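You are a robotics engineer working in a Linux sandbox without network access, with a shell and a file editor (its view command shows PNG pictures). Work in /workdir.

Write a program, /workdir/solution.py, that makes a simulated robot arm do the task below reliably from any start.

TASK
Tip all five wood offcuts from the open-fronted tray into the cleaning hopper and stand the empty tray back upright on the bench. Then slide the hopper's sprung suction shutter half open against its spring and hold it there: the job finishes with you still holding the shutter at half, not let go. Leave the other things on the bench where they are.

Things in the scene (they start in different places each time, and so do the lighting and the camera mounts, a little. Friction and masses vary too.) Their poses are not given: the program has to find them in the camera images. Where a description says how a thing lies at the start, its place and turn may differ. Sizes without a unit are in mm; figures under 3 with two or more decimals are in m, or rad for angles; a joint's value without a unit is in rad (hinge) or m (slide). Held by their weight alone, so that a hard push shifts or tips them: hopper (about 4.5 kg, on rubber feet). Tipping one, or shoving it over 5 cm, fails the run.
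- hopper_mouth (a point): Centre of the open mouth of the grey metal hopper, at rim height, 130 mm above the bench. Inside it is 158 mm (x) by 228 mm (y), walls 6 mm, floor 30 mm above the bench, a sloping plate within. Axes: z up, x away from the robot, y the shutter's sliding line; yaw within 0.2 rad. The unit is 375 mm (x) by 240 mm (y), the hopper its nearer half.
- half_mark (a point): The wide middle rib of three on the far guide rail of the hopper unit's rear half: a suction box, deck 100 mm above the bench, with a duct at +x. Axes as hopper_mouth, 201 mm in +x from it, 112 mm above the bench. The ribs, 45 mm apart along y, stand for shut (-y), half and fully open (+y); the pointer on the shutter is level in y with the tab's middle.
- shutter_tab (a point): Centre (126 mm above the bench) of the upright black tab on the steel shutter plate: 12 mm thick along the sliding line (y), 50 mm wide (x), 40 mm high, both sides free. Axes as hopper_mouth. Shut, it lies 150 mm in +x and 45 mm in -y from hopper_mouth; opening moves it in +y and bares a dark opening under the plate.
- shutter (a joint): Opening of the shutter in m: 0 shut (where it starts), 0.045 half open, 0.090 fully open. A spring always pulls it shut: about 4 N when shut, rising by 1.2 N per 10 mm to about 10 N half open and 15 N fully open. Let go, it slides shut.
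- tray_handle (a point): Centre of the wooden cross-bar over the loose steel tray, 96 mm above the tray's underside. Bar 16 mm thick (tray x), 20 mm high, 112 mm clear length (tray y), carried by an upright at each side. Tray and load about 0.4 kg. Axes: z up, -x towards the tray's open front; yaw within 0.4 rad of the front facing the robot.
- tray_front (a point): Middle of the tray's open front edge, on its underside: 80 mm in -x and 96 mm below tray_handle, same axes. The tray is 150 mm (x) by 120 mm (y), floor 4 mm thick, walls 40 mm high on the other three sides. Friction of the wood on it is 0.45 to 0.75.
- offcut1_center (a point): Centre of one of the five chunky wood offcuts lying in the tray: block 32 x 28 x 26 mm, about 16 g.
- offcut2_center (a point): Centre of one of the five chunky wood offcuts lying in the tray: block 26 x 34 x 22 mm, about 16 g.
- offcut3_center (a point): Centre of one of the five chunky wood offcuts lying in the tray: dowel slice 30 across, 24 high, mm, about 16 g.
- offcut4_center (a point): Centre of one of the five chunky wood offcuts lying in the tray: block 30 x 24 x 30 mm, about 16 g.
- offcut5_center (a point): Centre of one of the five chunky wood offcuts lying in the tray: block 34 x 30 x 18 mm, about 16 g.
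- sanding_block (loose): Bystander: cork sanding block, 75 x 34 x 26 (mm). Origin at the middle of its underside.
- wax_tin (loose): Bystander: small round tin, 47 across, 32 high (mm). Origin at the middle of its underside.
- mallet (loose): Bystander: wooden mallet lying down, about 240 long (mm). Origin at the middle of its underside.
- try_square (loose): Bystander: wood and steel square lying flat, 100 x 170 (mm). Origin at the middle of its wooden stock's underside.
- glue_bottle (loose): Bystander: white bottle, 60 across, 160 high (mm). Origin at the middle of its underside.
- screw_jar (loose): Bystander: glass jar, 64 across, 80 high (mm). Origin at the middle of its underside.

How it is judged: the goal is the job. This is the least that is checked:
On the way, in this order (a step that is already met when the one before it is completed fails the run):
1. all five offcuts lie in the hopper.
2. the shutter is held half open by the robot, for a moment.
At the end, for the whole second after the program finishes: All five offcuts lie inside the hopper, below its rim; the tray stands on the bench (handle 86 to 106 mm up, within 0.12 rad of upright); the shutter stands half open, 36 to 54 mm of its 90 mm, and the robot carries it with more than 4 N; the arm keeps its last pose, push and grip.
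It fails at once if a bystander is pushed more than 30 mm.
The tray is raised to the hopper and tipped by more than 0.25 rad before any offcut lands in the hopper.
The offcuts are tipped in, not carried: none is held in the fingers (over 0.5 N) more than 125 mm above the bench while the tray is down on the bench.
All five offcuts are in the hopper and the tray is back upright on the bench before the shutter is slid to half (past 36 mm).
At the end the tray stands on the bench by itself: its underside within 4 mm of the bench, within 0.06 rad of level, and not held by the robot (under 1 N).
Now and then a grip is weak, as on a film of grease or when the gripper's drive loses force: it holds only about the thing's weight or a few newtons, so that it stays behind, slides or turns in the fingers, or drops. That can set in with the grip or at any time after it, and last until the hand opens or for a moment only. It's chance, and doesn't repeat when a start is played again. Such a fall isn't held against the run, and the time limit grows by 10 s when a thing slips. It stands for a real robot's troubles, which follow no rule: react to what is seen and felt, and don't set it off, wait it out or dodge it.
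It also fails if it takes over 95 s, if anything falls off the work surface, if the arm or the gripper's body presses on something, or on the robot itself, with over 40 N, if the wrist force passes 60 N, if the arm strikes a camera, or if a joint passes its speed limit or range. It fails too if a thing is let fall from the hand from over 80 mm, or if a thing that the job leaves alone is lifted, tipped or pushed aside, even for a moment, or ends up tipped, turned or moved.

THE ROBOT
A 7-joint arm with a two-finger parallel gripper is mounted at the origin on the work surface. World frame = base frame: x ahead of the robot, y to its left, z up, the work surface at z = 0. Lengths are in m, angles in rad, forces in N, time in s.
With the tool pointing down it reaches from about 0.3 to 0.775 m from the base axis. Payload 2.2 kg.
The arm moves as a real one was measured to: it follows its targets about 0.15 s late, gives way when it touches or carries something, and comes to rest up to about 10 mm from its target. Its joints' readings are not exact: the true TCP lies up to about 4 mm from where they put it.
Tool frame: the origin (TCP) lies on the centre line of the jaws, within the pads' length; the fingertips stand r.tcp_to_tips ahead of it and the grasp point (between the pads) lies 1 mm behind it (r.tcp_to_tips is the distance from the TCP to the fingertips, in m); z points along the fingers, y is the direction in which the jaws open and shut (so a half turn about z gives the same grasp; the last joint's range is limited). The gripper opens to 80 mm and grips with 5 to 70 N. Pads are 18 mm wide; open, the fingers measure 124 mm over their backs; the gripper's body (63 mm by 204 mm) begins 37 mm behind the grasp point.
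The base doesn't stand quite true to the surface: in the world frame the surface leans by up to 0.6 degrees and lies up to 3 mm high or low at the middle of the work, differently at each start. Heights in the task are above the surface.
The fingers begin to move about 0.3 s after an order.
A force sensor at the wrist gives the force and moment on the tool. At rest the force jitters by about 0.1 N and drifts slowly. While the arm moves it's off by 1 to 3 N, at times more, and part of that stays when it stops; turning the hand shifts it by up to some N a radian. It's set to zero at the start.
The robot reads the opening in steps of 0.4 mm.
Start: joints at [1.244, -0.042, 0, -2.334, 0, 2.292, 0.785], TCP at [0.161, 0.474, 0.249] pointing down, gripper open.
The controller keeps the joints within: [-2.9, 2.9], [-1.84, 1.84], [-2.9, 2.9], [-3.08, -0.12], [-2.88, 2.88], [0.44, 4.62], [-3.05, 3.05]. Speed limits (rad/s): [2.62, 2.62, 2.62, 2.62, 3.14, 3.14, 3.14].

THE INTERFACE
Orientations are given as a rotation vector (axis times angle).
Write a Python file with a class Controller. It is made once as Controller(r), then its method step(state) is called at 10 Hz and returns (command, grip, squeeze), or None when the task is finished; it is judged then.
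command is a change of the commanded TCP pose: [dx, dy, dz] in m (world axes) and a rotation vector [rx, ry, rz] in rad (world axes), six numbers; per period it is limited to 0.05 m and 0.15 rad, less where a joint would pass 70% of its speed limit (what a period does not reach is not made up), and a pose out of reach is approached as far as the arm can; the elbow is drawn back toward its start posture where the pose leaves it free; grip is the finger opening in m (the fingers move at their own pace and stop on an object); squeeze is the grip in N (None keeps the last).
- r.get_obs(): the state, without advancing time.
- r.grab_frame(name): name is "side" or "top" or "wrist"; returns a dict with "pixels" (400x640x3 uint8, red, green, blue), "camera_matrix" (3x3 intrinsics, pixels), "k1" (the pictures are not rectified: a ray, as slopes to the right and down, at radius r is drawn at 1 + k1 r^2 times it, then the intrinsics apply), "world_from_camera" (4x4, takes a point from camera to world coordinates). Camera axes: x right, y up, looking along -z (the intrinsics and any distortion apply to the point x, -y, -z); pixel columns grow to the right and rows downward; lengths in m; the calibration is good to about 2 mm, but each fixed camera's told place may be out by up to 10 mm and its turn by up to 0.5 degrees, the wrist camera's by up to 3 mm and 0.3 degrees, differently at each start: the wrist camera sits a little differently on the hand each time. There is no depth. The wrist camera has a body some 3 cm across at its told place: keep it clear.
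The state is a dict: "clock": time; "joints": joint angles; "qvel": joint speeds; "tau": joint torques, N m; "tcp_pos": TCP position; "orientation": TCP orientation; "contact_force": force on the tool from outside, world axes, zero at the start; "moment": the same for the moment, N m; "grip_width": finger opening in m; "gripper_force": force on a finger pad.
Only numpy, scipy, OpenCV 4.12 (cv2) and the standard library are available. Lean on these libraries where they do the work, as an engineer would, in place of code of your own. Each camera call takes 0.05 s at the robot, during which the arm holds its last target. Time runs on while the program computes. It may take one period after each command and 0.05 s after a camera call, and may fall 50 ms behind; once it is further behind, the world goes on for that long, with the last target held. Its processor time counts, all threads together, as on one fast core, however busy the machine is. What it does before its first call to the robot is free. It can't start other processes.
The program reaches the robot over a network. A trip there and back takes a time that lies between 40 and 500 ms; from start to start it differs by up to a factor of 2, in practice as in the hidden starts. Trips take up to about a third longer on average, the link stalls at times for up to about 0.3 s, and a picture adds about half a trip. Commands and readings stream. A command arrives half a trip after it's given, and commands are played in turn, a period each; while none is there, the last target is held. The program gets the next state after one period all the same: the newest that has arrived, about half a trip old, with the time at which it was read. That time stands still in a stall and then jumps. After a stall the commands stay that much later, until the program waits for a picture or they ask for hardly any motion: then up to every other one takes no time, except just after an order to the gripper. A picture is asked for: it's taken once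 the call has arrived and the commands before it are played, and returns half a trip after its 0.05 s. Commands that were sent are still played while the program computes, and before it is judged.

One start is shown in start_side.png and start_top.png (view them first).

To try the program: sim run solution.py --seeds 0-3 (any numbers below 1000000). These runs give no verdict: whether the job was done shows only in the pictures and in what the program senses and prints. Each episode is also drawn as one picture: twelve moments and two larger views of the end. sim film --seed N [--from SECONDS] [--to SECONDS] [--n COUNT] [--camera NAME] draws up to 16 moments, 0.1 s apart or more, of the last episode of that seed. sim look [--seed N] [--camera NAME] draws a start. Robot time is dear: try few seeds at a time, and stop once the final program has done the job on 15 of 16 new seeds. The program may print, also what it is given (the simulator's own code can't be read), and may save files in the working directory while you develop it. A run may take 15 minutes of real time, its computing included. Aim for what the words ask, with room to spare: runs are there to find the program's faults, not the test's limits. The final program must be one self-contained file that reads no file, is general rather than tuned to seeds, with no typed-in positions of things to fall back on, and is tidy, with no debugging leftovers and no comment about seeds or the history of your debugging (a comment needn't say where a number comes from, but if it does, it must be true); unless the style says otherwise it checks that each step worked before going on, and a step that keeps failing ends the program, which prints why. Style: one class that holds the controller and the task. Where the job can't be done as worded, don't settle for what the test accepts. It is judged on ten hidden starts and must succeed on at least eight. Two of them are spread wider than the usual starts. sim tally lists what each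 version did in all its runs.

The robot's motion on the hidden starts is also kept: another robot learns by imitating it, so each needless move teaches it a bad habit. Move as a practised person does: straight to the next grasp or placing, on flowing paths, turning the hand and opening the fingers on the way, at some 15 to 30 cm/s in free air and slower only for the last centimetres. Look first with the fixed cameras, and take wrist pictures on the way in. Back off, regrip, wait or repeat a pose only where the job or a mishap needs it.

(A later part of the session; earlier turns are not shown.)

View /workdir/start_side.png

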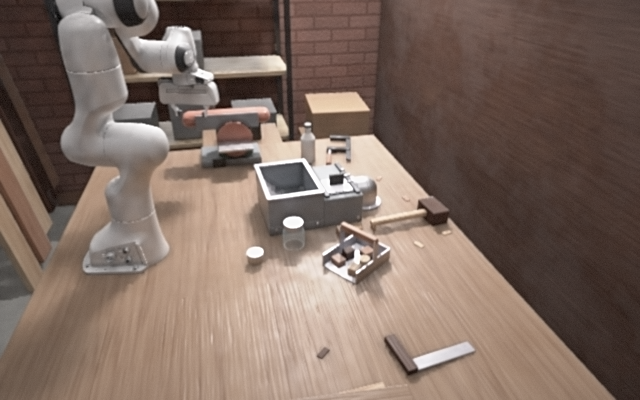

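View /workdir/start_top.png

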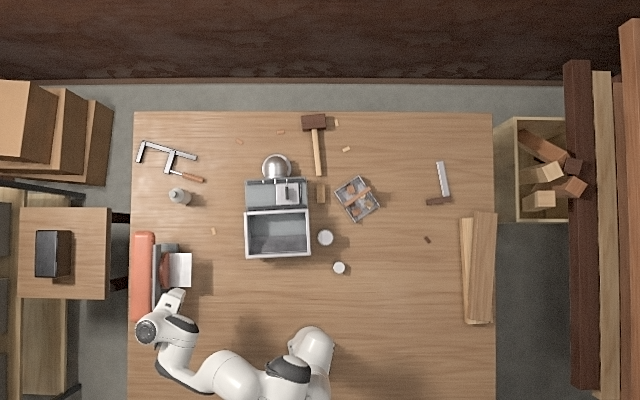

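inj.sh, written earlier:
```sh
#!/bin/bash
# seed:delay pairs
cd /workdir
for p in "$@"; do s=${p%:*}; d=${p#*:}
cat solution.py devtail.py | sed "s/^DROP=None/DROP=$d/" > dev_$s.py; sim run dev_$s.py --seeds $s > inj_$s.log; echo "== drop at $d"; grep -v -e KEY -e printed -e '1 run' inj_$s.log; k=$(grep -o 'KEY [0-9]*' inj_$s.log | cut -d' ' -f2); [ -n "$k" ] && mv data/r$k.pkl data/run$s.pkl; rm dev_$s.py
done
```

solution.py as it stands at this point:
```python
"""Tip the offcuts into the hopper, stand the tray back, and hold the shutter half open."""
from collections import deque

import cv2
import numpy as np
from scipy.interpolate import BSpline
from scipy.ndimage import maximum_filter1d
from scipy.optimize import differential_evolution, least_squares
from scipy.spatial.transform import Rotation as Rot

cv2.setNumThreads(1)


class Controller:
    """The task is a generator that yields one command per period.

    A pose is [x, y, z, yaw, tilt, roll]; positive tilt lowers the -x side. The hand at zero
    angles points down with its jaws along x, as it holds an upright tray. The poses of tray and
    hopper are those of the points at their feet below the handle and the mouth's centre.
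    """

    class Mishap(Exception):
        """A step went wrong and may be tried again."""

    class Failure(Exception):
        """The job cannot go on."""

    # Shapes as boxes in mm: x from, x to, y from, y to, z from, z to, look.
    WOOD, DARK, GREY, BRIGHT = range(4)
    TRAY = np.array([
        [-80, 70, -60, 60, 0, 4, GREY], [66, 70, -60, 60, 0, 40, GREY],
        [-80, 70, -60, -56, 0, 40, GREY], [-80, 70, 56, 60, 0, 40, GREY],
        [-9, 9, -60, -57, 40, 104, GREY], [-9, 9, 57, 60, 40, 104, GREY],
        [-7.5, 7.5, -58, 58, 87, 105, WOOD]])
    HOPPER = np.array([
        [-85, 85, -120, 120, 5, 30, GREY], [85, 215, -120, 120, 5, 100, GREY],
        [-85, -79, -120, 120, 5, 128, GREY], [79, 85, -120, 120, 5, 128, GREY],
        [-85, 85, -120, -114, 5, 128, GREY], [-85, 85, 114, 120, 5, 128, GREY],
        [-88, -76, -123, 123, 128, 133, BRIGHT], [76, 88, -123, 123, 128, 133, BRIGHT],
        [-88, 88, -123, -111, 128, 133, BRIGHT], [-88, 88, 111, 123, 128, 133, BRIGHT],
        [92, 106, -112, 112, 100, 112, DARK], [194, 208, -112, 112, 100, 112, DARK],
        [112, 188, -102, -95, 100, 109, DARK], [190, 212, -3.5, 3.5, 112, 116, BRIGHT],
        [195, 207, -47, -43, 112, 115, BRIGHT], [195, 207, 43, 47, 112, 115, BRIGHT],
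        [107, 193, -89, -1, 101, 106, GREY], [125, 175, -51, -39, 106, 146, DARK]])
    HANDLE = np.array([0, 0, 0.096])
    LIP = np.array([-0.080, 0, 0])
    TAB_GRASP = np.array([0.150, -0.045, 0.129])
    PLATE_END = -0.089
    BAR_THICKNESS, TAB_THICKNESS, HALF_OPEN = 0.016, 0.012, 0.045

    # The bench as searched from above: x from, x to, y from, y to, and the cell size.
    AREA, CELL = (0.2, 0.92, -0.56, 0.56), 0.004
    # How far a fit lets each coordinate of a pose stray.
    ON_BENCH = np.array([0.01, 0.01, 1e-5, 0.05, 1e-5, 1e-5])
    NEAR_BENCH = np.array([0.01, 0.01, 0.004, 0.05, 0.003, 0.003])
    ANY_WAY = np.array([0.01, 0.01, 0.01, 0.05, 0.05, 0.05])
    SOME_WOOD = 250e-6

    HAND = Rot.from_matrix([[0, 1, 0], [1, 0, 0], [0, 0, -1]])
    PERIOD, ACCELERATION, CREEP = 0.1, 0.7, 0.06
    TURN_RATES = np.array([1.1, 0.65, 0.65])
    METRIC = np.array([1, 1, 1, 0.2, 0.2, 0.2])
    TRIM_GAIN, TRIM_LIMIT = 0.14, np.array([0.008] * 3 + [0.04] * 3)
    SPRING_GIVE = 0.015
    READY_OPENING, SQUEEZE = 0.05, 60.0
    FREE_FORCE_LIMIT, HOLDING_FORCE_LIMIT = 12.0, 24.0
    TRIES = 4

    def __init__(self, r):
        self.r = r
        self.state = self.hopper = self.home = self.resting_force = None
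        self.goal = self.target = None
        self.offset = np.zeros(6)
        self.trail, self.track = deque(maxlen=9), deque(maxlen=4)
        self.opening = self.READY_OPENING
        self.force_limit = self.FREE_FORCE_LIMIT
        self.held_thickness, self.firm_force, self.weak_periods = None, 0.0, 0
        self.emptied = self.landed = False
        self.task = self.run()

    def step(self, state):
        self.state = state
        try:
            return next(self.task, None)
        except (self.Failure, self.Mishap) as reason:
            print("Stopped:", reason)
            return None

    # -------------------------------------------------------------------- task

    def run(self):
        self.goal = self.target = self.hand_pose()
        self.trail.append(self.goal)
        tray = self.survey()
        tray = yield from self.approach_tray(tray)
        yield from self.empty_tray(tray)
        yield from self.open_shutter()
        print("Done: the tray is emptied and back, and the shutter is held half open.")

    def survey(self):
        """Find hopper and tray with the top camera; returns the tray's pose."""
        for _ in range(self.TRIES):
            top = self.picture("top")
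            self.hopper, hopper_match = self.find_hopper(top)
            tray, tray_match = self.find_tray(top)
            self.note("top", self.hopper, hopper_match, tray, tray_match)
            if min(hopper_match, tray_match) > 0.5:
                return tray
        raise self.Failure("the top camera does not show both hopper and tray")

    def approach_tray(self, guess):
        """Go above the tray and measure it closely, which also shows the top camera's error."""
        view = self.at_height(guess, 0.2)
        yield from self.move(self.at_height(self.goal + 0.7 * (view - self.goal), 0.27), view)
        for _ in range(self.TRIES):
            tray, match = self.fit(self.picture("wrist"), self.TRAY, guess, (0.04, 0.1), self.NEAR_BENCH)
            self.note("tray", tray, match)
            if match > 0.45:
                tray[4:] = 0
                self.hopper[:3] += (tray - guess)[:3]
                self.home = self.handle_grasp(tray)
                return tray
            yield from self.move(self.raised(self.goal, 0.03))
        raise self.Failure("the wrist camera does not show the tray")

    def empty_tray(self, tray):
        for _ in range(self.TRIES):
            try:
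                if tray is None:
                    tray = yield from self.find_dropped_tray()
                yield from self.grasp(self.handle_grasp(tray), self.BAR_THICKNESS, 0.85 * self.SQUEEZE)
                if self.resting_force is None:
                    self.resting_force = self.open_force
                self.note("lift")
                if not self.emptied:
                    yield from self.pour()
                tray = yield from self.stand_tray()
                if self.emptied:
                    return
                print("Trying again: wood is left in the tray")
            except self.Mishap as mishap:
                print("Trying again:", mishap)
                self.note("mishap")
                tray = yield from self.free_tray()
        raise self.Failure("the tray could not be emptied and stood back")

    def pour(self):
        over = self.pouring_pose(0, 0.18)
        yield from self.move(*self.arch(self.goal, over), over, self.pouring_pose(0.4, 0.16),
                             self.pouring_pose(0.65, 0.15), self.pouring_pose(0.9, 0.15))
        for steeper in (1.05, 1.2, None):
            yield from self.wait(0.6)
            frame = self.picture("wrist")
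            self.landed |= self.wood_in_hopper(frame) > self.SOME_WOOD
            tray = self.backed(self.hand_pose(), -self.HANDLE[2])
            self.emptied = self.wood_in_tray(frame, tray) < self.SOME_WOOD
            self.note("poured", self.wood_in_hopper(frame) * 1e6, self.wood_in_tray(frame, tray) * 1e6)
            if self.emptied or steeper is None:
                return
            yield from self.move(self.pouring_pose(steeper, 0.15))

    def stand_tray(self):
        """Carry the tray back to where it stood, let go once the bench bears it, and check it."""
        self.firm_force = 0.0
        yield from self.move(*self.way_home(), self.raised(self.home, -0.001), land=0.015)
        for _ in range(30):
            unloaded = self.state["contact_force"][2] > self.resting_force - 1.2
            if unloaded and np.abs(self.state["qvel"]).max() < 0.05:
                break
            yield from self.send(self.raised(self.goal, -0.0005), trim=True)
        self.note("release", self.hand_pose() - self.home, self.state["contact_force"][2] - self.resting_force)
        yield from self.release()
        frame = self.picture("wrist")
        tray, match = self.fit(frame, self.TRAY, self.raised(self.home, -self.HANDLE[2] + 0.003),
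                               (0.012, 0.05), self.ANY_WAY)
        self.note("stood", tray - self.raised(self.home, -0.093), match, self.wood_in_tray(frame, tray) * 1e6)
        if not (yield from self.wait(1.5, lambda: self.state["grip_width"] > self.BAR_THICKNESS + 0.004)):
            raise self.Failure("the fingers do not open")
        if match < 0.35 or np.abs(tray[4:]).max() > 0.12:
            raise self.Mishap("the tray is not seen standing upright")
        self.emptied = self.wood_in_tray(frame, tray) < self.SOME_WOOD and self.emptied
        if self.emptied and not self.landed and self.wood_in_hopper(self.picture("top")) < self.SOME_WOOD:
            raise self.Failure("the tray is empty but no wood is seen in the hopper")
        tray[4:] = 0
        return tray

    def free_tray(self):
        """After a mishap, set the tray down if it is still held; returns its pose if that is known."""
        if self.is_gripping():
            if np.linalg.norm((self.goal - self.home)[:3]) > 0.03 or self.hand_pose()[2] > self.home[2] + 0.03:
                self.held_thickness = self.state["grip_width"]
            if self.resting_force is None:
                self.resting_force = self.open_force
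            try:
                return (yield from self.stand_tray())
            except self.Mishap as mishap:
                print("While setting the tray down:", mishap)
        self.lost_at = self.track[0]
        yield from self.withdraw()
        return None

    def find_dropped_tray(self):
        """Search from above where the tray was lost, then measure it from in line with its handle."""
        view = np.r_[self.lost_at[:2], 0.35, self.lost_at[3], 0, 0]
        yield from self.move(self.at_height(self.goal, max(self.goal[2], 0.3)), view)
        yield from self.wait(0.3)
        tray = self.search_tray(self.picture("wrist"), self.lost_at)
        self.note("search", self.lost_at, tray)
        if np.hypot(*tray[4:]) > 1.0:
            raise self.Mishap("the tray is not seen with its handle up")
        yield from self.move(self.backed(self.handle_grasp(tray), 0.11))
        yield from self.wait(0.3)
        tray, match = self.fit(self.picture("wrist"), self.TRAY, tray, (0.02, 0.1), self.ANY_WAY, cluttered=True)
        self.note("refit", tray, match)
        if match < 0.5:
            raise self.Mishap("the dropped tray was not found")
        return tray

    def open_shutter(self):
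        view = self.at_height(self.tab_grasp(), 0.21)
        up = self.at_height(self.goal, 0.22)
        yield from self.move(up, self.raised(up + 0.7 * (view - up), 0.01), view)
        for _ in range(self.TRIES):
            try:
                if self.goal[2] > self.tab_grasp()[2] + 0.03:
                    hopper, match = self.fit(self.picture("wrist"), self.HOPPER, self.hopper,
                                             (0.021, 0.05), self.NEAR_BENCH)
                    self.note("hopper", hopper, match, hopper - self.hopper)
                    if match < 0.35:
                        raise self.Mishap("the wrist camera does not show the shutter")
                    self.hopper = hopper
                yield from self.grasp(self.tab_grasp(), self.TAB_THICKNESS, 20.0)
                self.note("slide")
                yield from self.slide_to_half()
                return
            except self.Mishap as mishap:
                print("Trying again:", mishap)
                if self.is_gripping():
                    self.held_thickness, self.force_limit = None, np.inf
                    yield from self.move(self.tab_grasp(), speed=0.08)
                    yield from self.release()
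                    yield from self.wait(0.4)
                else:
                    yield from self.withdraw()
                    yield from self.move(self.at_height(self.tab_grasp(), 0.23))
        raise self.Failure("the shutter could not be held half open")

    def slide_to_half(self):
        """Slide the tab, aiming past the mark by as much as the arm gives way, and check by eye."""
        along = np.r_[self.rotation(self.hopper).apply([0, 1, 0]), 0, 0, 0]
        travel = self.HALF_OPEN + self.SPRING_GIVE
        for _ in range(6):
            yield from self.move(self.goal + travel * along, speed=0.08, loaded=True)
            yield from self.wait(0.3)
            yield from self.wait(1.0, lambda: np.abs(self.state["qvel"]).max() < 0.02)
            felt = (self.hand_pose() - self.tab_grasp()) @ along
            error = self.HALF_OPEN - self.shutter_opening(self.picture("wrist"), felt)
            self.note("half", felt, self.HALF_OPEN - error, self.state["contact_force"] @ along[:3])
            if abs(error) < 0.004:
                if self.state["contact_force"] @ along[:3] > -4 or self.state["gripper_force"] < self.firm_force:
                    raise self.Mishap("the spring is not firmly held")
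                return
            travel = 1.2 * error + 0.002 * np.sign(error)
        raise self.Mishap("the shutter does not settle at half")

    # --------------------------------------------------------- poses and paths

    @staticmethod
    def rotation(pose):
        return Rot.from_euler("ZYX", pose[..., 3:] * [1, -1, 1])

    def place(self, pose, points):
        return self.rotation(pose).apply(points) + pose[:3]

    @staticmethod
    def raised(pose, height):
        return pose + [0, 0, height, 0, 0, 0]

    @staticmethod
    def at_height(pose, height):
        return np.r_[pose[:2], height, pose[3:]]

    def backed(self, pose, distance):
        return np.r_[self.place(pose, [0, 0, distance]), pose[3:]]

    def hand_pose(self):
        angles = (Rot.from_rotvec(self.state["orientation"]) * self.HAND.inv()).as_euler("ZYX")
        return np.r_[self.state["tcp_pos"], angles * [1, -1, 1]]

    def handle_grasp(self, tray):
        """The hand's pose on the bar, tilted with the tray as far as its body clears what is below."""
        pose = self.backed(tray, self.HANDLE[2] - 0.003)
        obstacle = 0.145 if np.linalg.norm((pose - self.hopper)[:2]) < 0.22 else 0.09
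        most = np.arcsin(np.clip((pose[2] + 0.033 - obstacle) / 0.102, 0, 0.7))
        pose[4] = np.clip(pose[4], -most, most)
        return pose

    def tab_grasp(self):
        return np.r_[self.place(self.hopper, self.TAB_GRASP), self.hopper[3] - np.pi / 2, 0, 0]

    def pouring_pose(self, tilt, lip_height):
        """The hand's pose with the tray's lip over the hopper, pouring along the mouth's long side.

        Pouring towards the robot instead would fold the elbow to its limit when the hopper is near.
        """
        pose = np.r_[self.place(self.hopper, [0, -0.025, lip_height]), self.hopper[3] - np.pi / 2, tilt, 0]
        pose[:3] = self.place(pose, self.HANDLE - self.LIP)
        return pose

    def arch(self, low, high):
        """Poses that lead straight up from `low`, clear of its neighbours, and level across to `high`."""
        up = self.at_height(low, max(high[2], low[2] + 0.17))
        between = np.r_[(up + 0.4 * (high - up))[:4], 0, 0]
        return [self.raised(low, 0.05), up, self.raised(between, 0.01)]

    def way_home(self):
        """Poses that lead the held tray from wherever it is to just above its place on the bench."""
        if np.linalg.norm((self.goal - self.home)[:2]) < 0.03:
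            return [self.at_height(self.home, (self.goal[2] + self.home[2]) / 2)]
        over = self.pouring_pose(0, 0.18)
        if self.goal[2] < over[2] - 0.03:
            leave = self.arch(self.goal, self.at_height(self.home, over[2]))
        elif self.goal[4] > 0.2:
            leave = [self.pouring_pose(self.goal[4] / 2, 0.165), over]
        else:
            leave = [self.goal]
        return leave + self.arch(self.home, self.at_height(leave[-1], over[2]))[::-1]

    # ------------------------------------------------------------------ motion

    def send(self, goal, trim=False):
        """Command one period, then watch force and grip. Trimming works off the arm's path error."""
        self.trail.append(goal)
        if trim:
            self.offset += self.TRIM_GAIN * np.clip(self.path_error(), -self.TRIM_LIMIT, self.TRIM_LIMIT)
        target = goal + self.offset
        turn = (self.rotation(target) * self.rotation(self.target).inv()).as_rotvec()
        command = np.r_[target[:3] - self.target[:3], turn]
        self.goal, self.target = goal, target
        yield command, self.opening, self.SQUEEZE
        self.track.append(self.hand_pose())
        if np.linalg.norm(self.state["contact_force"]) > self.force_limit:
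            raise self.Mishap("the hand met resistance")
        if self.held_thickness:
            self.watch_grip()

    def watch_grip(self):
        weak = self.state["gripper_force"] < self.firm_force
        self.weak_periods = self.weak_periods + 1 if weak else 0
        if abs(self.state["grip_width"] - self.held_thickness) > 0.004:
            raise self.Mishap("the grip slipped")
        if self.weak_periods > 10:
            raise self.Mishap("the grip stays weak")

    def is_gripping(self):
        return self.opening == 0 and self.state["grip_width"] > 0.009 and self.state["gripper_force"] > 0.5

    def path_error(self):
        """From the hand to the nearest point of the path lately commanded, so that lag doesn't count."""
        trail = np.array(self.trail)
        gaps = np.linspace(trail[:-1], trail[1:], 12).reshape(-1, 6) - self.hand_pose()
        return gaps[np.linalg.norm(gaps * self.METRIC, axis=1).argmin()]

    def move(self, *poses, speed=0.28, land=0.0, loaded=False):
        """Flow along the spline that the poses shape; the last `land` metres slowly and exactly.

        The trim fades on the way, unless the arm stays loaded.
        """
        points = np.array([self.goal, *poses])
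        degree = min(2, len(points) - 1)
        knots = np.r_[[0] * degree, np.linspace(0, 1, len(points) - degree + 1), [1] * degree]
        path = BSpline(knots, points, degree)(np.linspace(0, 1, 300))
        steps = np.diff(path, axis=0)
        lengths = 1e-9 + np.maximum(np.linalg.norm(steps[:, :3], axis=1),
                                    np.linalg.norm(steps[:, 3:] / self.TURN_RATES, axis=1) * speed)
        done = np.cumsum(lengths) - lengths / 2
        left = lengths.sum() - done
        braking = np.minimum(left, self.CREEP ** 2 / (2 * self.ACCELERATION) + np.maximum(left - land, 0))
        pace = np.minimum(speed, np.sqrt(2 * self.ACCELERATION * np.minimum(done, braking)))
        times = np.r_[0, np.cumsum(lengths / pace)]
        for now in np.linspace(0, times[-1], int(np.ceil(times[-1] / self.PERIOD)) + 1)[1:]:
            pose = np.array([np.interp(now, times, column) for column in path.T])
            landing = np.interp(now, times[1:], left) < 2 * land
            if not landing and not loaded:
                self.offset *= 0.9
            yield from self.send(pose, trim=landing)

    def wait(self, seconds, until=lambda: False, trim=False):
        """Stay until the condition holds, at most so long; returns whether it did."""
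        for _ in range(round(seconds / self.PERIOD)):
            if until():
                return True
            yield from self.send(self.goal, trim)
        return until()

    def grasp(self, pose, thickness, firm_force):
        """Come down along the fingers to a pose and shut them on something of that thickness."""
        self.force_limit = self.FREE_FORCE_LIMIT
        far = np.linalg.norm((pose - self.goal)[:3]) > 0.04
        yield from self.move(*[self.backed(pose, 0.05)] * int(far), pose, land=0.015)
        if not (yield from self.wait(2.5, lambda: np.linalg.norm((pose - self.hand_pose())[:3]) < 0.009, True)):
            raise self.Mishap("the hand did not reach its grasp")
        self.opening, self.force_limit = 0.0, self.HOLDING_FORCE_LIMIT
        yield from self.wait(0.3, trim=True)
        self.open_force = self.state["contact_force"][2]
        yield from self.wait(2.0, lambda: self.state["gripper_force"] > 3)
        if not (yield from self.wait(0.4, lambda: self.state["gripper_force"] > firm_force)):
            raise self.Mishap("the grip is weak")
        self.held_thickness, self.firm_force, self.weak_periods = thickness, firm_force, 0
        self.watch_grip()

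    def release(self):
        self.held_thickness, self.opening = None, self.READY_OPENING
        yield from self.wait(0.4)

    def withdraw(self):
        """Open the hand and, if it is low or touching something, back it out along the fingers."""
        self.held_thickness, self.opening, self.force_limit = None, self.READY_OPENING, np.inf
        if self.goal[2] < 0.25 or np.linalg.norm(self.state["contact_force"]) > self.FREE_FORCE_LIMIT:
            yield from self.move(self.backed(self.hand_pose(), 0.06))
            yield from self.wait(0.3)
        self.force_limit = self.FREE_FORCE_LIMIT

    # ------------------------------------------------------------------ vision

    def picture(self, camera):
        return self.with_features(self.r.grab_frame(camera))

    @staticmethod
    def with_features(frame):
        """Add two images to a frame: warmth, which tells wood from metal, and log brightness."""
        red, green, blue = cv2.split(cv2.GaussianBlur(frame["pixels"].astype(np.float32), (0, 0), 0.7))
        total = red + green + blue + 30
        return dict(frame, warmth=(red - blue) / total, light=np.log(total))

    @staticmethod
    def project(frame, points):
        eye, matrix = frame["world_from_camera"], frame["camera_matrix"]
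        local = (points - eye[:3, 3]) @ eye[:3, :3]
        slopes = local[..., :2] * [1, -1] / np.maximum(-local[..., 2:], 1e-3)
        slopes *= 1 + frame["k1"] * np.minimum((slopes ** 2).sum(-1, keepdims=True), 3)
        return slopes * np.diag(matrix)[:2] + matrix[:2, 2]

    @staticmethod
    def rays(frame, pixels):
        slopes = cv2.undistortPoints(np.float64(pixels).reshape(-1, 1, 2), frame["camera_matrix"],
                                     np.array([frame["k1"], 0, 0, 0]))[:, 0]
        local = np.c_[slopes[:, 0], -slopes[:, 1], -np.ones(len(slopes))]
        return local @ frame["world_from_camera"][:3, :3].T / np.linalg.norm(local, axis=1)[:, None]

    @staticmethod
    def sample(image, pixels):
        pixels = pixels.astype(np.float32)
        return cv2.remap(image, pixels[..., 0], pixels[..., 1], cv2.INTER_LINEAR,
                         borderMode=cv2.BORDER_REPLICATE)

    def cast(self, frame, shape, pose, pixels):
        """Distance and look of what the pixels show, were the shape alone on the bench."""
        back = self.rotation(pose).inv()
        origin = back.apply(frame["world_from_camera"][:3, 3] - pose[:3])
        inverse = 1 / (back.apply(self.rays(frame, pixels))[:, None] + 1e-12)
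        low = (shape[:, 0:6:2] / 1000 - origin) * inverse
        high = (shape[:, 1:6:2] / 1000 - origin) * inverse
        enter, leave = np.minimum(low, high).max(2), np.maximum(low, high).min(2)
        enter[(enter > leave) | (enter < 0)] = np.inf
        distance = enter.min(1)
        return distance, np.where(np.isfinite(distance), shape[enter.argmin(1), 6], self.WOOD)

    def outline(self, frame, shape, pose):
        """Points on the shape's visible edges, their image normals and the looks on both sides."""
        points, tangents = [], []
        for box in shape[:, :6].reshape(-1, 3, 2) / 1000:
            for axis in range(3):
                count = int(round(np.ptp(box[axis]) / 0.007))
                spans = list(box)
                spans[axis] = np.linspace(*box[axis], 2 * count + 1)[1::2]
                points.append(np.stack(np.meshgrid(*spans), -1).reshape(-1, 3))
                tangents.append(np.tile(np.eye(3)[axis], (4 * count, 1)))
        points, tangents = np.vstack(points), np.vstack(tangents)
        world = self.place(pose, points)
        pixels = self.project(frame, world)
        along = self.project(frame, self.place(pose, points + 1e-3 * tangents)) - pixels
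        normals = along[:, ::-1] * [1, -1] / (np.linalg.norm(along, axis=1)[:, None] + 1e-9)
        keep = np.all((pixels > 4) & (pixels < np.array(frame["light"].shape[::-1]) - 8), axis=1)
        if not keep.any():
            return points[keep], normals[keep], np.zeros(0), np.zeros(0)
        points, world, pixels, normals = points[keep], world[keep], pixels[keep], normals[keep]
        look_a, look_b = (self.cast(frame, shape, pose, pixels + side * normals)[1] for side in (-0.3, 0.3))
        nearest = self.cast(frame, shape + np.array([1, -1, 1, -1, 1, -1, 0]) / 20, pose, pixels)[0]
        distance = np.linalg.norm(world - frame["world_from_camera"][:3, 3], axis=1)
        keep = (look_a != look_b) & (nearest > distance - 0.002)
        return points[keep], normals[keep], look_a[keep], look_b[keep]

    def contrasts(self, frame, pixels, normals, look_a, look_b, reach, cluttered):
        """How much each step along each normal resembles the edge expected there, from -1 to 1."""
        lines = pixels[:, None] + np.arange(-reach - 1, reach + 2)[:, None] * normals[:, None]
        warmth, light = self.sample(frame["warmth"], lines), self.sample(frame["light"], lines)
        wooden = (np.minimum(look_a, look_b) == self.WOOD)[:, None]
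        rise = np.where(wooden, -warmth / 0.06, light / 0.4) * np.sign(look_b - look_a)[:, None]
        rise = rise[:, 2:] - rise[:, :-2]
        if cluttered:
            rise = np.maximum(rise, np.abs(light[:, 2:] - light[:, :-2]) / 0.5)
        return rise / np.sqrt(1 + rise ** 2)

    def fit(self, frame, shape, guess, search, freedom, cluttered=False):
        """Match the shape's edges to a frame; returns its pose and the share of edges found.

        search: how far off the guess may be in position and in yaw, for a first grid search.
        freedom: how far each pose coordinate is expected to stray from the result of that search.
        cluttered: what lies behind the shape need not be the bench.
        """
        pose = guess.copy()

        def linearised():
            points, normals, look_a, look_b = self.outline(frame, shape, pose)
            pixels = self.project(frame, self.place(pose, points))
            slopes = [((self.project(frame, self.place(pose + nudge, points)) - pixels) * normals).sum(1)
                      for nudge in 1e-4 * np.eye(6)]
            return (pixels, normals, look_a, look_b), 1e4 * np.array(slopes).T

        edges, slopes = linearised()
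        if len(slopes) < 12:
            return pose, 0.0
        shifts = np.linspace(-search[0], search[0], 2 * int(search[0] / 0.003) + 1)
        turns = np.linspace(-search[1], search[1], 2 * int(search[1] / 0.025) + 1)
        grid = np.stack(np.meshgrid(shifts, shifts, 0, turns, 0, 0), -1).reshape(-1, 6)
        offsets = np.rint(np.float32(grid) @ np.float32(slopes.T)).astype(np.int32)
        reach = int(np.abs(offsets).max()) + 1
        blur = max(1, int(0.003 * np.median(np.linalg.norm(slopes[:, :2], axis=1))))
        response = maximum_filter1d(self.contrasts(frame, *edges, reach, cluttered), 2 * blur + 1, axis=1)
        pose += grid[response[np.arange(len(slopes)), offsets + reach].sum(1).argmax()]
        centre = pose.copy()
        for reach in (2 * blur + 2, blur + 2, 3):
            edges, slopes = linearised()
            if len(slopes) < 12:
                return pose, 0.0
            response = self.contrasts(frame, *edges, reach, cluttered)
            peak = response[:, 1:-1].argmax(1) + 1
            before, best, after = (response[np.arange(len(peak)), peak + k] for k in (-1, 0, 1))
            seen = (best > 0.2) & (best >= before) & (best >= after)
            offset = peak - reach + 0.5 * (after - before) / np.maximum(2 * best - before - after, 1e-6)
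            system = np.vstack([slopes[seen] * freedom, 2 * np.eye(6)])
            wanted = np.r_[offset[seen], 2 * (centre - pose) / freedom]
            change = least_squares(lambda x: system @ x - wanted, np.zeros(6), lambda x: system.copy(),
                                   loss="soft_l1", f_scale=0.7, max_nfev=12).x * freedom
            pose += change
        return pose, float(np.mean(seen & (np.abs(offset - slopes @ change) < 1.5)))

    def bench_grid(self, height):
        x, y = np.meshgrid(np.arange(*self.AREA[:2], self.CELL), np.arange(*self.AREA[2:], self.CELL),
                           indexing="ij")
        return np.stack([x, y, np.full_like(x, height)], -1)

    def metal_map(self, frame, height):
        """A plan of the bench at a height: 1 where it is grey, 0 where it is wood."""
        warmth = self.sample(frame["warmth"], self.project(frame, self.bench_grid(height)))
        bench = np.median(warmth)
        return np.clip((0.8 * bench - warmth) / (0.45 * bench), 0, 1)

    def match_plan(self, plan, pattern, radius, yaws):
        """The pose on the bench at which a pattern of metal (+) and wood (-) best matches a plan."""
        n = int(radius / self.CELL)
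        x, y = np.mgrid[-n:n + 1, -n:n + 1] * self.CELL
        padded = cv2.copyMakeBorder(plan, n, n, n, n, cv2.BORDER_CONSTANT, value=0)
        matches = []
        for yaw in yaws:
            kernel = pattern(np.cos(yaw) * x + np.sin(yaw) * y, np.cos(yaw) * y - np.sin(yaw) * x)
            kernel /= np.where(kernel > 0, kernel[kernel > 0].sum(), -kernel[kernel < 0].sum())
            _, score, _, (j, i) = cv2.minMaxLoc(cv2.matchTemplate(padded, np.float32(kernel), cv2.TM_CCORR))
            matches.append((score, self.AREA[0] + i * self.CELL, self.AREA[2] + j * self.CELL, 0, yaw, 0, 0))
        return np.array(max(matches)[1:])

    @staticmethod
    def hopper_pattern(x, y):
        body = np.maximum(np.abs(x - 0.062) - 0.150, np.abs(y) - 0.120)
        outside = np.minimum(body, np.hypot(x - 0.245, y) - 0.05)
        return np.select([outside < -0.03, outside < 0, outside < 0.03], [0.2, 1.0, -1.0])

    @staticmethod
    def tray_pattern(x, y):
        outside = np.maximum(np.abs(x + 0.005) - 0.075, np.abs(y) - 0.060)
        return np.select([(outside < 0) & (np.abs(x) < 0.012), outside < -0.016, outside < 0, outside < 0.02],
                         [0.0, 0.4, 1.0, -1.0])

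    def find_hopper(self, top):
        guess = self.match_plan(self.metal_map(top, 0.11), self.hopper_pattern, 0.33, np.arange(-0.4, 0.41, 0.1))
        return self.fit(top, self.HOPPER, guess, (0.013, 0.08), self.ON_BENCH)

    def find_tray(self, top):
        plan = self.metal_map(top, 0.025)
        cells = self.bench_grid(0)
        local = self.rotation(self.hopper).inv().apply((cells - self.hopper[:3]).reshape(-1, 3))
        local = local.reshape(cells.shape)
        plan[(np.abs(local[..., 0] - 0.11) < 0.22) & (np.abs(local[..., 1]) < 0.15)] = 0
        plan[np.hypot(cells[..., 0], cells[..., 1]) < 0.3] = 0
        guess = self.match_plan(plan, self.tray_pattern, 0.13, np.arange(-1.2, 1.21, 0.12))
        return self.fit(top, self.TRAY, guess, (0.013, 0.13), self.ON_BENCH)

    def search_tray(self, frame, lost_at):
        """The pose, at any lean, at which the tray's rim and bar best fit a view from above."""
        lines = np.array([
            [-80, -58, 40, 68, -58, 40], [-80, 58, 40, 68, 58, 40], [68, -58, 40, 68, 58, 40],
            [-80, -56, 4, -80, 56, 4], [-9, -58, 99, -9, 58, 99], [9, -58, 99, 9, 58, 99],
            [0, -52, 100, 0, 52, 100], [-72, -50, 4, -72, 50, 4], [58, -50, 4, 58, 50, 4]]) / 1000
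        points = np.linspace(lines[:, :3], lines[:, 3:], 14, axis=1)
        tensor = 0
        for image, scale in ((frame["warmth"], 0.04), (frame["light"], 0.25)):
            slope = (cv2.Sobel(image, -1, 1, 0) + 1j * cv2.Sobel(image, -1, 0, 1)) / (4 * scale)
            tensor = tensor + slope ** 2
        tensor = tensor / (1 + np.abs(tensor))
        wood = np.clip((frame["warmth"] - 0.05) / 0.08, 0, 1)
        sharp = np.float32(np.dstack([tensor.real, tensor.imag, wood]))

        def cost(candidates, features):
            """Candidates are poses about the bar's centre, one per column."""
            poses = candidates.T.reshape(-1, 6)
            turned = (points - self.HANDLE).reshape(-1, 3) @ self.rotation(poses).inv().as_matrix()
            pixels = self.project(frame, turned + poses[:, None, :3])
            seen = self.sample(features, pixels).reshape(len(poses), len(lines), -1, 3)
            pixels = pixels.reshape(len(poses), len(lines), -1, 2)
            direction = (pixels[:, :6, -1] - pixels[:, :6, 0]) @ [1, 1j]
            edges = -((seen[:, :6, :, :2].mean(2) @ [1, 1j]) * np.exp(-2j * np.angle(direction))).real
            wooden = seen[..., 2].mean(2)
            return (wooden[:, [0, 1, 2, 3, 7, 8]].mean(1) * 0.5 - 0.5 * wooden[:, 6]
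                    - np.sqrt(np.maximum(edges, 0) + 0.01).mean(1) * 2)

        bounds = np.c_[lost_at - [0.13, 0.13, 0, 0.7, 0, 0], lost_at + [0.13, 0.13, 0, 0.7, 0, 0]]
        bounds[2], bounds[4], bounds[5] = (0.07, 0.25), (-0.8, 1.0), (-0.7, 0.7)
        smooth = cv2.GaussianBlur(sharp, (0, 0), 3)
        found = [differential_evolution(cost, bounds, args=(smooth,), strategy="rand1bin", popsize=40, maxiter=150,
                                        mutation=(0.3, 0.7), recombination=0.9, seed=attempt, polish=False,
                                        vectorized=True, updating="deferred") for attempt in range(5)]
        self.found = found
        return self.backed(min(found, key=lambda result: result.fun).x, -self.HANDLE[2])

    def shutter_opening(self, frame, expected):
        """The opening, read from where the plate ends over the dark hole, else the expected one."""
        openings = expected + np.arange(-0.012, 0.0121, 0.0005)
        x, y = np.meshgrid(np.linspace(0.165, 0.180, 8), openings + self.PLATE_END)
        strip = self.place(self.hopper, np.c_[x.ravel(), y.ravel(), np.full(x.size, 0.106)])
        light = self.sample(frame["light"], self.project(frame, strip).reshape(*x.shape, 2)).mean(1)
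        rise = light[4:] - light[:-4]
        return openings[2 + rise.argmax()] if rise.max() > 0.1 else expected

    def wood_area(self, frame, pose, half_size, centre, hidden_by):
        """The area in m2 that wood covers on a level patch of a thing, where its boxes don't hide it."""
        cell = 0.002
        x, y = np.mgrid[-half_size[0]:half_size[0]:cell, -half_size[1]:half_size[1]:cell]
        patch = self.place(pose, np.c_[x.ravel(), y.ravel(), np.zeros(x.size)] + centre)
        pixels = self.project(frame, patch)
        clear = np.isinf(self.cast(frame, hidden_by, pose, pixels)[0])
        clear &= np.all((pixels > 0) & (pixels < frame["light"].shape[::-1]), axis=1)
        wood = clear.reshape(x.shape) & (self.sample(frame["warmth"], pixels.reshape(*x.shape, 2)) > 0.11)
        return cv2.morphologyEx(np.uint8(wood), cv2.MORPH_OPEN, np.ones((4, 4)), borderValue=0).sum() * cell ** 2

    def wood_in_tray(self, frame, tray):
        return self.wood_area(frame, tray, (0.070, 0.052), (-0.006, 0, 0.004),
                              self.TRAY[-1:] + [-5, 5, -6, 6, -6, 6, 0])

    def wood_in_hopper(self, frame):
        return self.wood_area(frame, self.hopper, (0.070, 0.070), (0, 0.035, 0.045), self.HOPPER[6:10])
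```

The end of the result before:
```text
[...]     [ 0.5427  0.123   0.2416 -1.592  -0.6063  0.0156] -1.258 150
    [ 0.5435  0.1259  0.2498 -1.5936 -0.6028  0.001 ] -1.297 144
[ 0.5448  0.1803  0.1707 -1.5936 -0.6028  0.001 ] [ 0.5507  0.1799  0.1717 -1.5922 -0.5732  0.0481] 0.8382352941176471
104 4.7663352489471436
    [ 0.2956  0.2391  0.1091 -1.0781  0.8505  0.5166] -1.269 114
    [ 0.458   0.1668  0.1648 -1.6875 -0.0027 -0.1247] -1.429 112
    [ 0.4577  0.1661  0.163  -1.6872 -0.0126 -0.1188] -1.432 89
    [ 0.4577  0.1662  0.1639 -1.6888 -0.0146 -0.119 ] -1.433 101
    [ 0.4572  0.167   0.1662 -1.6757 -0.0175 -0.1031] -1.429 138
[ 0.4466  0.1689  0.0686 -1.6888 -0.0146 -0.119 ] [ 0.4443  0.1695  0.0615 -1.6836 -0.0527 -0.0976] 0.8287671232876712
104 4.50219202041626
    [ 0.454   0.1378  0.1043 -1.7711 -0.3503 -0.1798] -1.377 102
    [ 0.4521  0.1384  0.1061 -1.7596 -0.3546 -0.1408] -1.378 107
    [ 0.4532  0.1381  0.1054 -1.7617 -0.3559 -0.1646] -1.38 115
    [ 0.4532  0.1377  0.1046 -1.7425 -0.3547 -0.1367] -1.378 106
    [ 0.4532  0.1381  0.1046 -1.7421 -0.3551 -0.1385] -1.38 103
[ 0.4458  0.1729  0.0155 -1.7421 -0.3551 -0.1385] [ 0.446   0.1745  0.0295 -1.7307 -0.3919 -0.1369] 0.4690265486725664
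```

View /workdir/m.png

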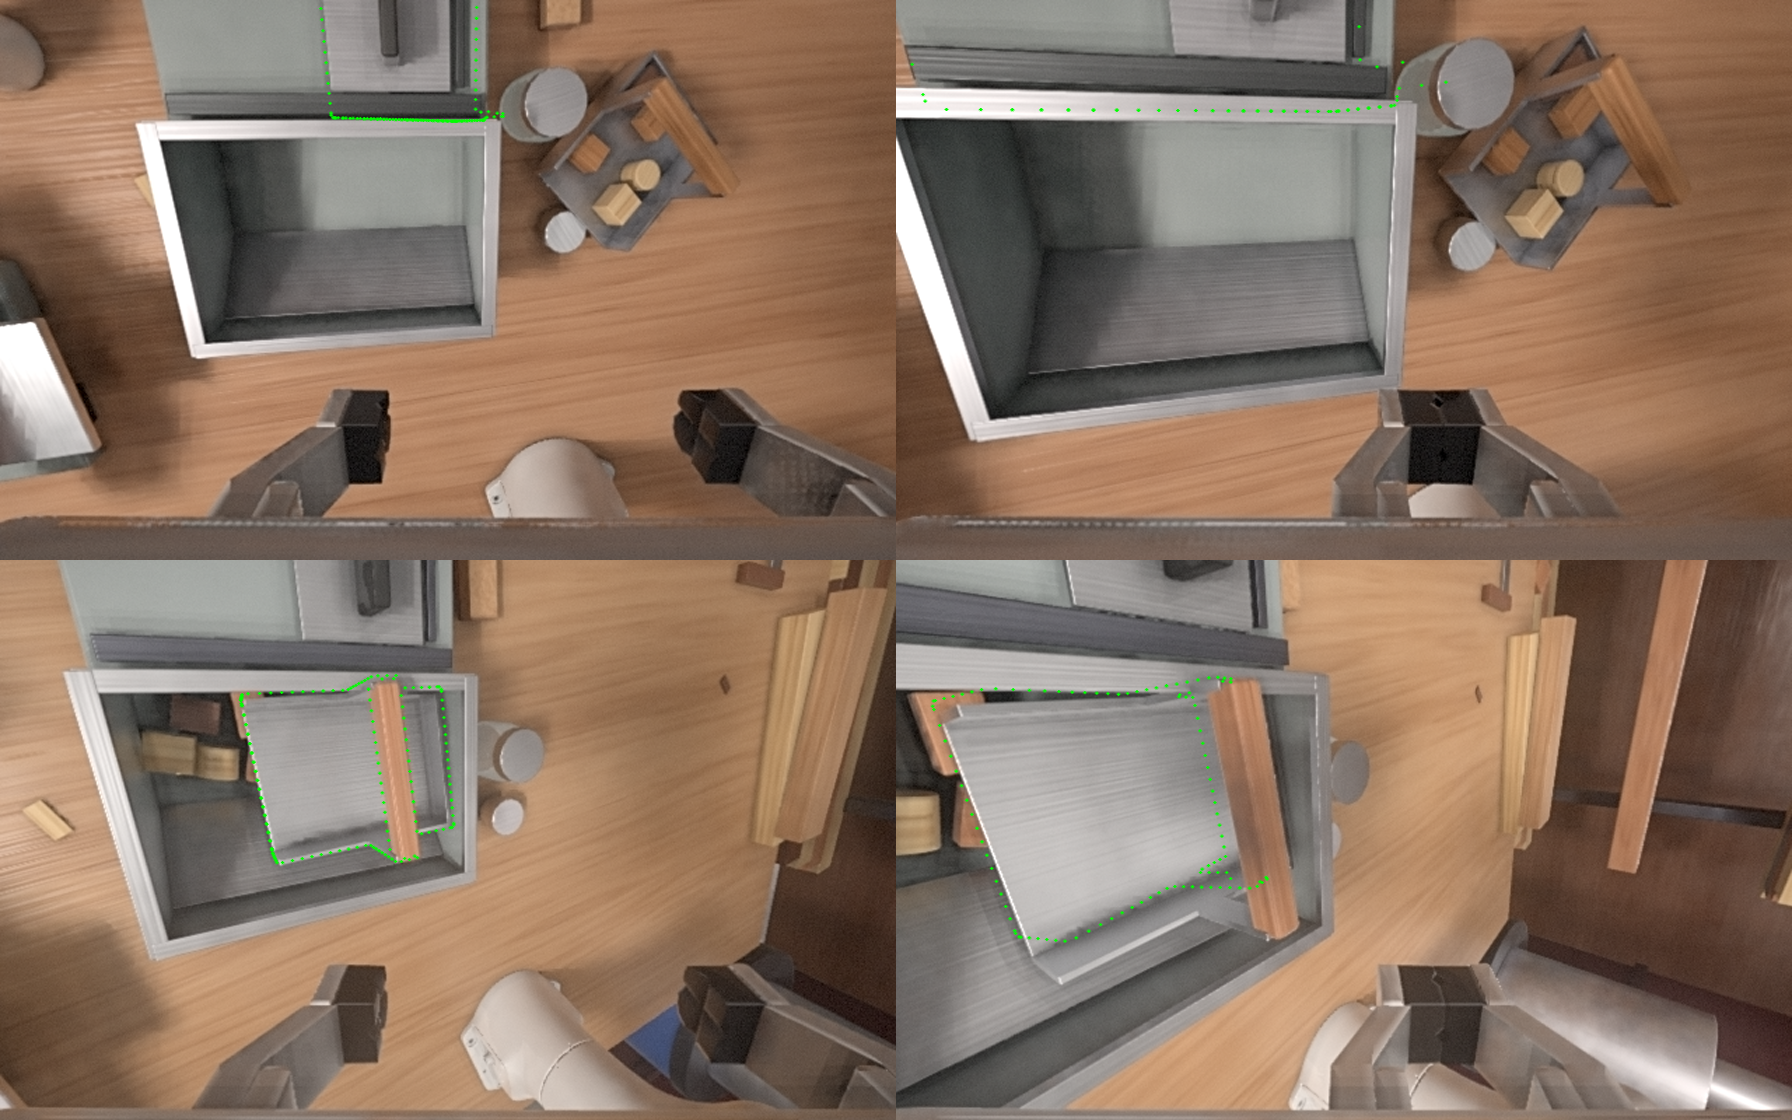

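```bash
cd /workdir; python3 - <<'E'
s=open('solution.py').read()
s=s.replace('''        wood = np.clip((frame["warmth"] - 0.05) / 0.08, 0, 1)
        sharp = np.float32(np.dstack([tensor.real, tensor.imag, wood]))
''','''        unexplained = np.ones(tensor.shape, np.float32)
        hopper_edges = self.place(self.hopper, self.outline(frame, self.HOPPER, self.hopper)[0])
        for pixel in np.rint(self.project(frame, hopper_edges)).astype(int).tolist():
            cv2.circle(unexplained, pixel, 5, 0.1, -1)
        tensor *= unexplained
        wood = np.clip((frame["warmth"] - 0.05) / 0.08, 0, 1)
        features = cv2.GaussianBlur(np.float32(np.dstack([tensor.real, tensor.imag, wood])), (0, 0), 3)
        features[[0, -1]] = features[:, [0, -1]] = (0, 0, 0.5)
        feet = np.array([[x, y, 0] for x in (-0.080, 0.070) for y in (-0.060, 0.060)])
        model = np.vstack([points.reshape(-1, 3), feet]) - self.HANDLE
''').replace("def cost(candidates, features)","def cost(candidates)").replace('''            turned = (points - self.HANDLE).reshape(-1, 3) @ self.rotation(poses).inv().as_matrix()
            pixels = self.project(frame, turned + poses[:, None, :3])
''','''            world = model @ self.rotation(poses).inv().as_matrix() + poses[:, None, :3]
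            lowest = world[:, -4:, 2].min(1) - self.hopper[2]
            local = np.abs(self.rotation(self.hopper).inv().apply(poses[:, :3] - self.hopper[:3]) - [0.08, 0, 0])
            support = np.where((local[:, 0] < 0.2) & (local[:, 1] < 0.17), 0.135, 0.005)
            unsupported = np.abs(lowest - np.clip(lowest, -0.005, support))
            pixels = self.project(frame, world[:, :-4])
''').replace('''            return (wooden[:, [0, 1, 2, 3, 7, 8]].mean(1) * 0.5 - 0.5 * wooden[:, 6]
                    - np.sqrt(np.maximum(edges, 0) + 0.01).mean(1) * 2)
''','''            return (0.5 * wooden[:, [0, 1, 2, 3, 7, 8]].mean(1) - 0.5 * wooden[:, 6] + 5 * unsupported
                    - 2 * np.sqrt(np.maximum(edges, 0) + 0.01).mean(1))
''').replace("        smooth = cv2.GaussianBlur(sharp, (0, 0), 3)\n","").replace("args=(smooth,), ","")
open('solution.py','w').write(s)
s=open('devtail.py').read()
s=s.replace("s.holding","s.held_thickness")
open('devtail.py','w').write(s)
E
./inj.sh 101:0 102:1.2 103:2.0 104:2.8 107:0.8 108:1.6 109:7.2 110:8
```

```text
== drop at 0
seed 101: ran (29.08 s, 1.9 s of it while the program computed)
  peaks (forces smoothed over 0.04 s; joint_speed as a share of its limit): {'wrist_N': 13.46, 'joint_speed': 0.31}
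    0.0 top [ 0.4269 -0.1089 -0.      0.0354 -0.     -0.    ] 0.951 [ 0.5146  0.2313  0.     -0.0756  0.     -0.    ] 0.7671
    2.2 tray [ 0.5142  0.2358  0.0021 -0.0739  0.0034 -0.0003] 0.9
    4.5 lift
    Trying again: the grip slipped
    5.7 mishap
    7.0 search [ 0.5246  0.2434  0.2085 -0.0645  0.0223  0.0394] [ 0.5233  0.2385 -0.0015 -0.0685  0.0109  0.0027]
    10.2 refit [ 0.5228  0.2379  0.0016 -0.0747  0.0072 -0.0286] 0.9246
    12.4 lift
    16.8 poured 3268.0 0.0
    21.5 release [-0.0003  0.0005  0.0039  0.003   0.0059  0.0001] 3.3037
    21.9 stood [ 0.0008 -0.0031 -0.0002  0.0026  0.0125 -0.0303] 0.6234 0.0
    24.3 hopper [ 0.4264 -0.1089  0.0013  0.0466  0.0006 -0.0008] 0.6285 [-0.0002 -0.0044 -0.0008  0.0112  0.0006 -0.0008]
    26.4 slide
    27.6 half 0.0452 0.0432 -9.2984
    Done: the tray is emptied and back, and the shutter is held half open.
seed 101 drawn, picture: /workdir/pics/film_69_101.png
== drop at 1.2
seed 102: ran (40.63 s, 3.66 s of it while the program computed)
  peaks (forces smoothed over 0.04 s; joint_speed as a share of its limit): {'wrist_N': 28.46, 'joint_speed': 0.56}
    0.0 top [ 0.4163  0.216  -0.     -0.0752 -0.      0.    ] 0.9675 [ 0.4953 -0.2858 -0.      0.0731  0.      0.    ] 0.8559
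    3.7 tray [ 0.4823 -0.2928 -0.0048  0.062   0.0037 -0.0001] 0.6995
    5.8 lift
    Trying again: the grip slipped
    8.3 mishap
    9.7 search [ 0.43   -0.0227  0.2737 -1.0116 -0.0035 -0.0204] [ 0.4421 -0.0752  0.0122 -0.8541 -0.1972  0.021 ]
    13.2 refit [ 0.44   -0.0749  0.0122 -0.8635 -0.2242 -0.0351] 0.7938
    15.2 lift
    18.8 poured 1960.0 0.0
    Trying again: the hand met resistance
    24.8 mishap
    While setting the tray down: the hand met resistance
    27.3 search [ 0.4865 -0.2923  0.091   0.0735  0.0109  0.0026] [ 0.4882 -0.2974 -0.0073  0.0774  0.0056 -0.0045]
    30.3 refit [ 0.4872 -0.298  -0.0036  0.0695  0.0031 -0.024 ] 0.9442
    32.4 lift
    32.7 release [ 0.0045 -0.0027  0.0044  0.0075  0.0049 -0.0249] 1.747
    33.1 stood [ 0.0047 -0.009   0.0026  0.0049  0.0057 -0.0266] 0.6184 0.0
    35.6 hopper [ 0.4075  0.207  -0.0006 -0.0715 -0.0064  0.0008] 0.5297 [ 0.0042 -0.002   0.0042  0.0037 -0.0064  0.0008]
    37.6 slide
    39.0 half 0.048 0.047 -9.4046
    Done: the tray is emptied and back, and the shutter is held half open.
seed 102 drawn, picture: /workdir/pics/film_70_102.png
== drop at 2.0
seed 103: ran (22.84 s, 7.37 s of it while the program computed)
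  peaks (forces smoothed over 0.04 s; joint_speed as a share of its limit): {'wrist_N': 6.95, 'joint_speed': 0.34}
    0.0 top [ 0.4136 -0.2001 -0.      0.1498 -0.     -0.    ] 0.9427 [ 0.5882  0.3337  0.     -0.108  -0.      0.    ] 0.8292
    2.2 tray [ 0.5877  0.3125  0.0001 -0.1034 -0.     -0.0005] 0.8466
    4.6 lift
    Trying again: the grip slipped
    7.9 mishap
    9.2 search [ 0.46   -0.1929  0.2797 -1.1236 -0.0182 -0.0036] [ 0.551  -0.1572  0.0684 -1.6859  0.9973  0.1714]
    Trying again: the tray is not seen with its handle up
    9.2 mishap
    12.8 search [ 0.449  -0.2316  0.3287 -1.265   0.1469  0.0099] [ 0.3722 -0.2374  0.1218 -1.1842 -0.0366  0.5582]
    17.4 refit [ 0.3932 -0.2556  0.1116 -1.2685  0.0108  0.517 ] 0.1953
    Trying again: the dropped tray was not found
    17.4 mishap
    19.2 search [ 0.2879 -0.2828  0.2938 -1.1999 -0.0679  0.4567] [ 0.393  -0.1821  0.0825 -0.6645  0.9947  0.6911]
    Trying again: the tray is not seen with its handle up
    19.2 mishap
    Stopped: the tray could not be emptied and stood back
seed 103 drawn, picture: /workdir/pics/film_71_103.png
== drop at 2.8
seed 104: ran (40.36 s, 3.47 s of it while the program computed)
  peaks (forces smoothed over 0.04 s; joint_speed as a share of its limit): {'wrist_N': 28.25, 'joint_speed': 0.49}
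    0.0 top [ 0.4244  0.2138 -0.     -0.142  -0.      0.    ] 0.9562 [ 0.5766 -0.1154  0.     -0.0872 -0.      0.    ] 0.806
    3.2 tray [ 0.589  -0.1269  0.001  -0.0727 -0.0008 -0.0001] 0.6471
    5.3 lift
    Trying again: the grip slipped
    9.3 mishap
    11.4 search [ 0.4288  0.1938  0.2715 -1.6869  0.7623 -0.0081] [ 0.4122  0.1759  0.0821 -1.7338 -0.0189 -0.5201]
    14.9 refit [ 0.4233  0.1724  0.0858 -1.7161 -0.009  -0.5203] 0.6262
    16.8 lift
    20.5 poured 2004.0 0.0
    Trying again: the hand met resistance
    24.7 mishap
    While setting the tray down: the hand met resistance
    27.1 search [ 0.5887 -0.1261  0.1238 -0.0752 -0.0015 -0.0098] [ 0.5933 -0.1061 -0.0038 -0.0785 -0.0016 -0.0013]
    30.1 refit [ 0.5927 -0.1066  0.002  -0.0792 -0.0049 -0.0225] 0.8434
    32.2 lift
    33.0 release [ 0.0001 -0.0007  0.0044 -0.0183  0.0001 -0.0172] 6.0029
    33.4 stood [-0.0016 -0.0074  0.0018 -0.0153  0.0041  0.0013] 0.64 0.0
    35.7 hopper [ 0.4388  0.2087  0.0036 -0.1424 -0.0077  0.0023] 0.5132 [ 0.002   0.0064  0.0026 -0.0004 -0.0077  0.0023]
    37.7 slide
    38.9 half 0.0487 0.0477 -10.1711
    Done: the tray is emptied and back, and the shutter is held half open.
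seed 104 drawn, picture: /workdir/pics/film_72_104.png
== drop at 0.8
seed 107: ran (32.34 s, 1.97 s of it while the program computed)
  peaks (forces smoothed over 0.04 s; joint_speed as a share of its limit): {'wrist_N': 13.45, 'joint_speed': 0.53}
    0.0 top [ 0.4048  0.1025 -0.      0.0946 -0.      0.    ] 0.9434 [ 0.5192 -0.3756  0.      0.0131  0.     -0.    ] 0.872
    4.0 tray [ 0.5231 -0.3575  0.0043  0.0148 -0.0041 -0.001 ] 0.8821
    6.2 lift
    Trying again: the grip slipped
    8.1 mishap
    9.4 search [ 0.4877 -0.1933  0.2854 -0.5699 -0.0389  0.0113] [ 0.5058 -0.2451  0.0028 -0.2913  0.0154 -0.0408]
    12.7 refit [ 0.5023 -0.2479  0.0023 -0.2998 -0.0101 -0.0499] 0.7513
    14.9 lift
    18.8 poured 80.0 0.0
    23.9 release [ 0.001  -0.0004  0.0046  0.0023  0.0161  0.0133] 9.0655
    24.3 stood [ 0.0017 -0.0023  0.0003  0.0084 -0.0037 -0.0299] 0.6842 0.0
    27.2 hopper [ 0.4098  0.1161  0.0006  0.1008 -0.0065  0.0013] 0.6219 [ 0.0011 -0.0045 -0.0037  0.0063 -0.0065  0.0013]
    29.4 slide
    30.7 half 0.0474 0.0444 -9.8674
    Done: the tray is emptied and back, and the shutter is held half open.
seed 107 drawn, picture: /workdir/pics/film_73_107.png
== drop at 1.6
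seed 108: ran (41.81 s, 4.42 s of it while the program computed)
  peaks (forces smoothed over 0.04 s; joint_speed as a share of its limit): {'wrist_N': 27.42, 'joint_speed': 0.55}
    0.0 top [ 0.3867  0.2292 -0.     -0.0546 -0.      0.    ] 0.943 [ 0.4774 -0.3212  0.      0.0234  0.     -0.    ] 0.8053
    3.8 tray [ 0.4811 -0.3139  0.0017  0.031   0.0021 -0.0008] 0.8531
    6.0 lift
    Trying again: the grip slipped
    8.7 mishap
    10.0 search [ 0.4032  0.0709  0.2782 -1.3049  0.0221 -0.0199] [ 0.4095  0.0082  0.0246 -1.133   0.3287  0.0236]
    13.8 refit [ 0.4069  0.0095  0.0261 -1.1435  0.3038 -0.0217] 0.8283
    15.9 lift
    19.2 poured 564.0 0.0
    Trying again: the hand met resistance
    25.1 mishap
    While setting the tray down: the hand met resistance
    27.6 search [ 0.4855 -0.3158  0.1001  0.0416  0.0129  0.0026] [ 0.4871 -0.3178  0.0001  0.0396  0.0186  0.0173]
    30.9 refit [ 0.4862 -0.3197  0.003   0.0358  0.0087 -0.0074] 0.9343
    33.0 lift
    33.3 release [ 0.0043 -0.0048  0.004   0.0069  0.0124 -0.0072] 1.9725
    33.7 stood [ 0.0048 -0.0099  0.0013  0.0037  0.0088 -0.0241] 0.5752 0.0
    36.4 hopper [ 0.3917  0.2372  0.0021 -0.0588  0.0092  0.0051] 0.5903 [ 0.0012  0.0006  0.0004 -0.0042  0.0092  0.0051]
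    38.6 slide
    40.1 half 0.0478 0.0468 -10.0111
    Done: the tray is emptied and back, and the shutter is held half open.
seed 108 drawn, picture: /workdir/pics/film_74_108.png
== drop at 7.2
seed 109: ran (33.61 s, 2.56 s of it while the program computed)
  peaks (forces smoothed over 0.04 s; joint_speed as a share of its limit): {'wrist_N': 14.09, 'joint_speed': 0.32}
    0.0 top [ 0.4111 -0.2044  0.     -0.069   0.     -0.    ] 0.945 [ 0.4244  0.2592  0.     -0.127   0.     -0.    ] 0.8304
    2.0 tray [ 0.4318  0.2783  0.0044 -0.103   0.0026 -0.0002] 0.8759
    4.2 lift
    8.9 poured 2192.0 0.0
    Trying again: the grip slipped
    12.9 mishap
    15.3 search [ 0.4204  0.1886  0.2862 -0.3776  0.0186 -0.0033] [ 0.4516  0.1652  0.0005 -0.3595  0.0068  0.0089]
    19.3 refit [ 0.4509  0.164   0.0039 -0.3754  0.0091 -0.0053] 0.9343
    21.9 lift
    24.5 release [ 0.0001 -0.0002  0.0024 -0.0071 -0.002   0.0084] 0.9256
    24.9 stood [ 0.0034 -0.0037 -0.001  -0.0061  0.004  -0.004 ] 0.6118 0.0
    27.8 hopper [ 0.4165 -0.1922  0.0058 -0.0649  0.0005 -0.0055] 0.6088 [-0.002  -0.0069  0.0014  0.0041  0.0005 -0.0055]
    29.8 slide
    31.2 half 0.0455 0.0405 -8.4619
    32.1 half 0.0517 0.0467 -10.0753
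    Done: the tray is emptied and back, and the shutter is held half open.
seed 109 drawn, picture: /workdir/pics/film_75_109.png
== drop at 8
seed 110: ran (32.22 s, 2.41 s of it while the program computed)
  peaks (forces smoothed over 0.04 s; joint_speed as a share of its limit): {'wrist_N': 19.82, 'joint_speed': 0.32}
    0.0 top [ 0.3821 -0.1731 -0.     -0.     -0.     -0.    ] 0.9419 [ 0.5472  0.2551  0.      0.0669  0.     -0.    ] 0.8646
    2.4 tray [ 0.567   0.2568  0.0059  0.0885  0.007  -0.0003] 0.886
    4.9 lift
    9.6 poured 1220.0 0.0
    Trying again: the grip slipped
    14.3 mishap
    16.6 search [ 0.5617  0.2553  0.1231  0.0701 -0.029   0.0096] [ 0.5496  0.2624  0.0028  0.3131  0.0144 -0.0069]
    20.2 refit [ 0.5496  0.2615  0.0055  0.3096  0.0088 -0.0285] 0.9646
    22.4 lift
    23.5 release [ 0.0001 -0.0007  0.0032  0.0259  0.0197 -0.0128] 6.1025
    23.9 stood [ 0.0019 -0.0059  0.0007  0.0178  0.0142 -0.0061] 0.6513 0.0
    26.6 hopper [ 0.4007 -0.1733  0.0023  0.0076  0.0038  0.003 ] 0.6094 [-0.0011 -0.0019 -0.0036  0.0076  0.0038  0.003 ]
    28.9 slide
    30.5 half 0.0445 0.043 -8.9823
    Done: the tray is emptied and back, and the shutter is held half open.
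seed 110 drawn, picture: /workdir/pics/film_76_110.png
```

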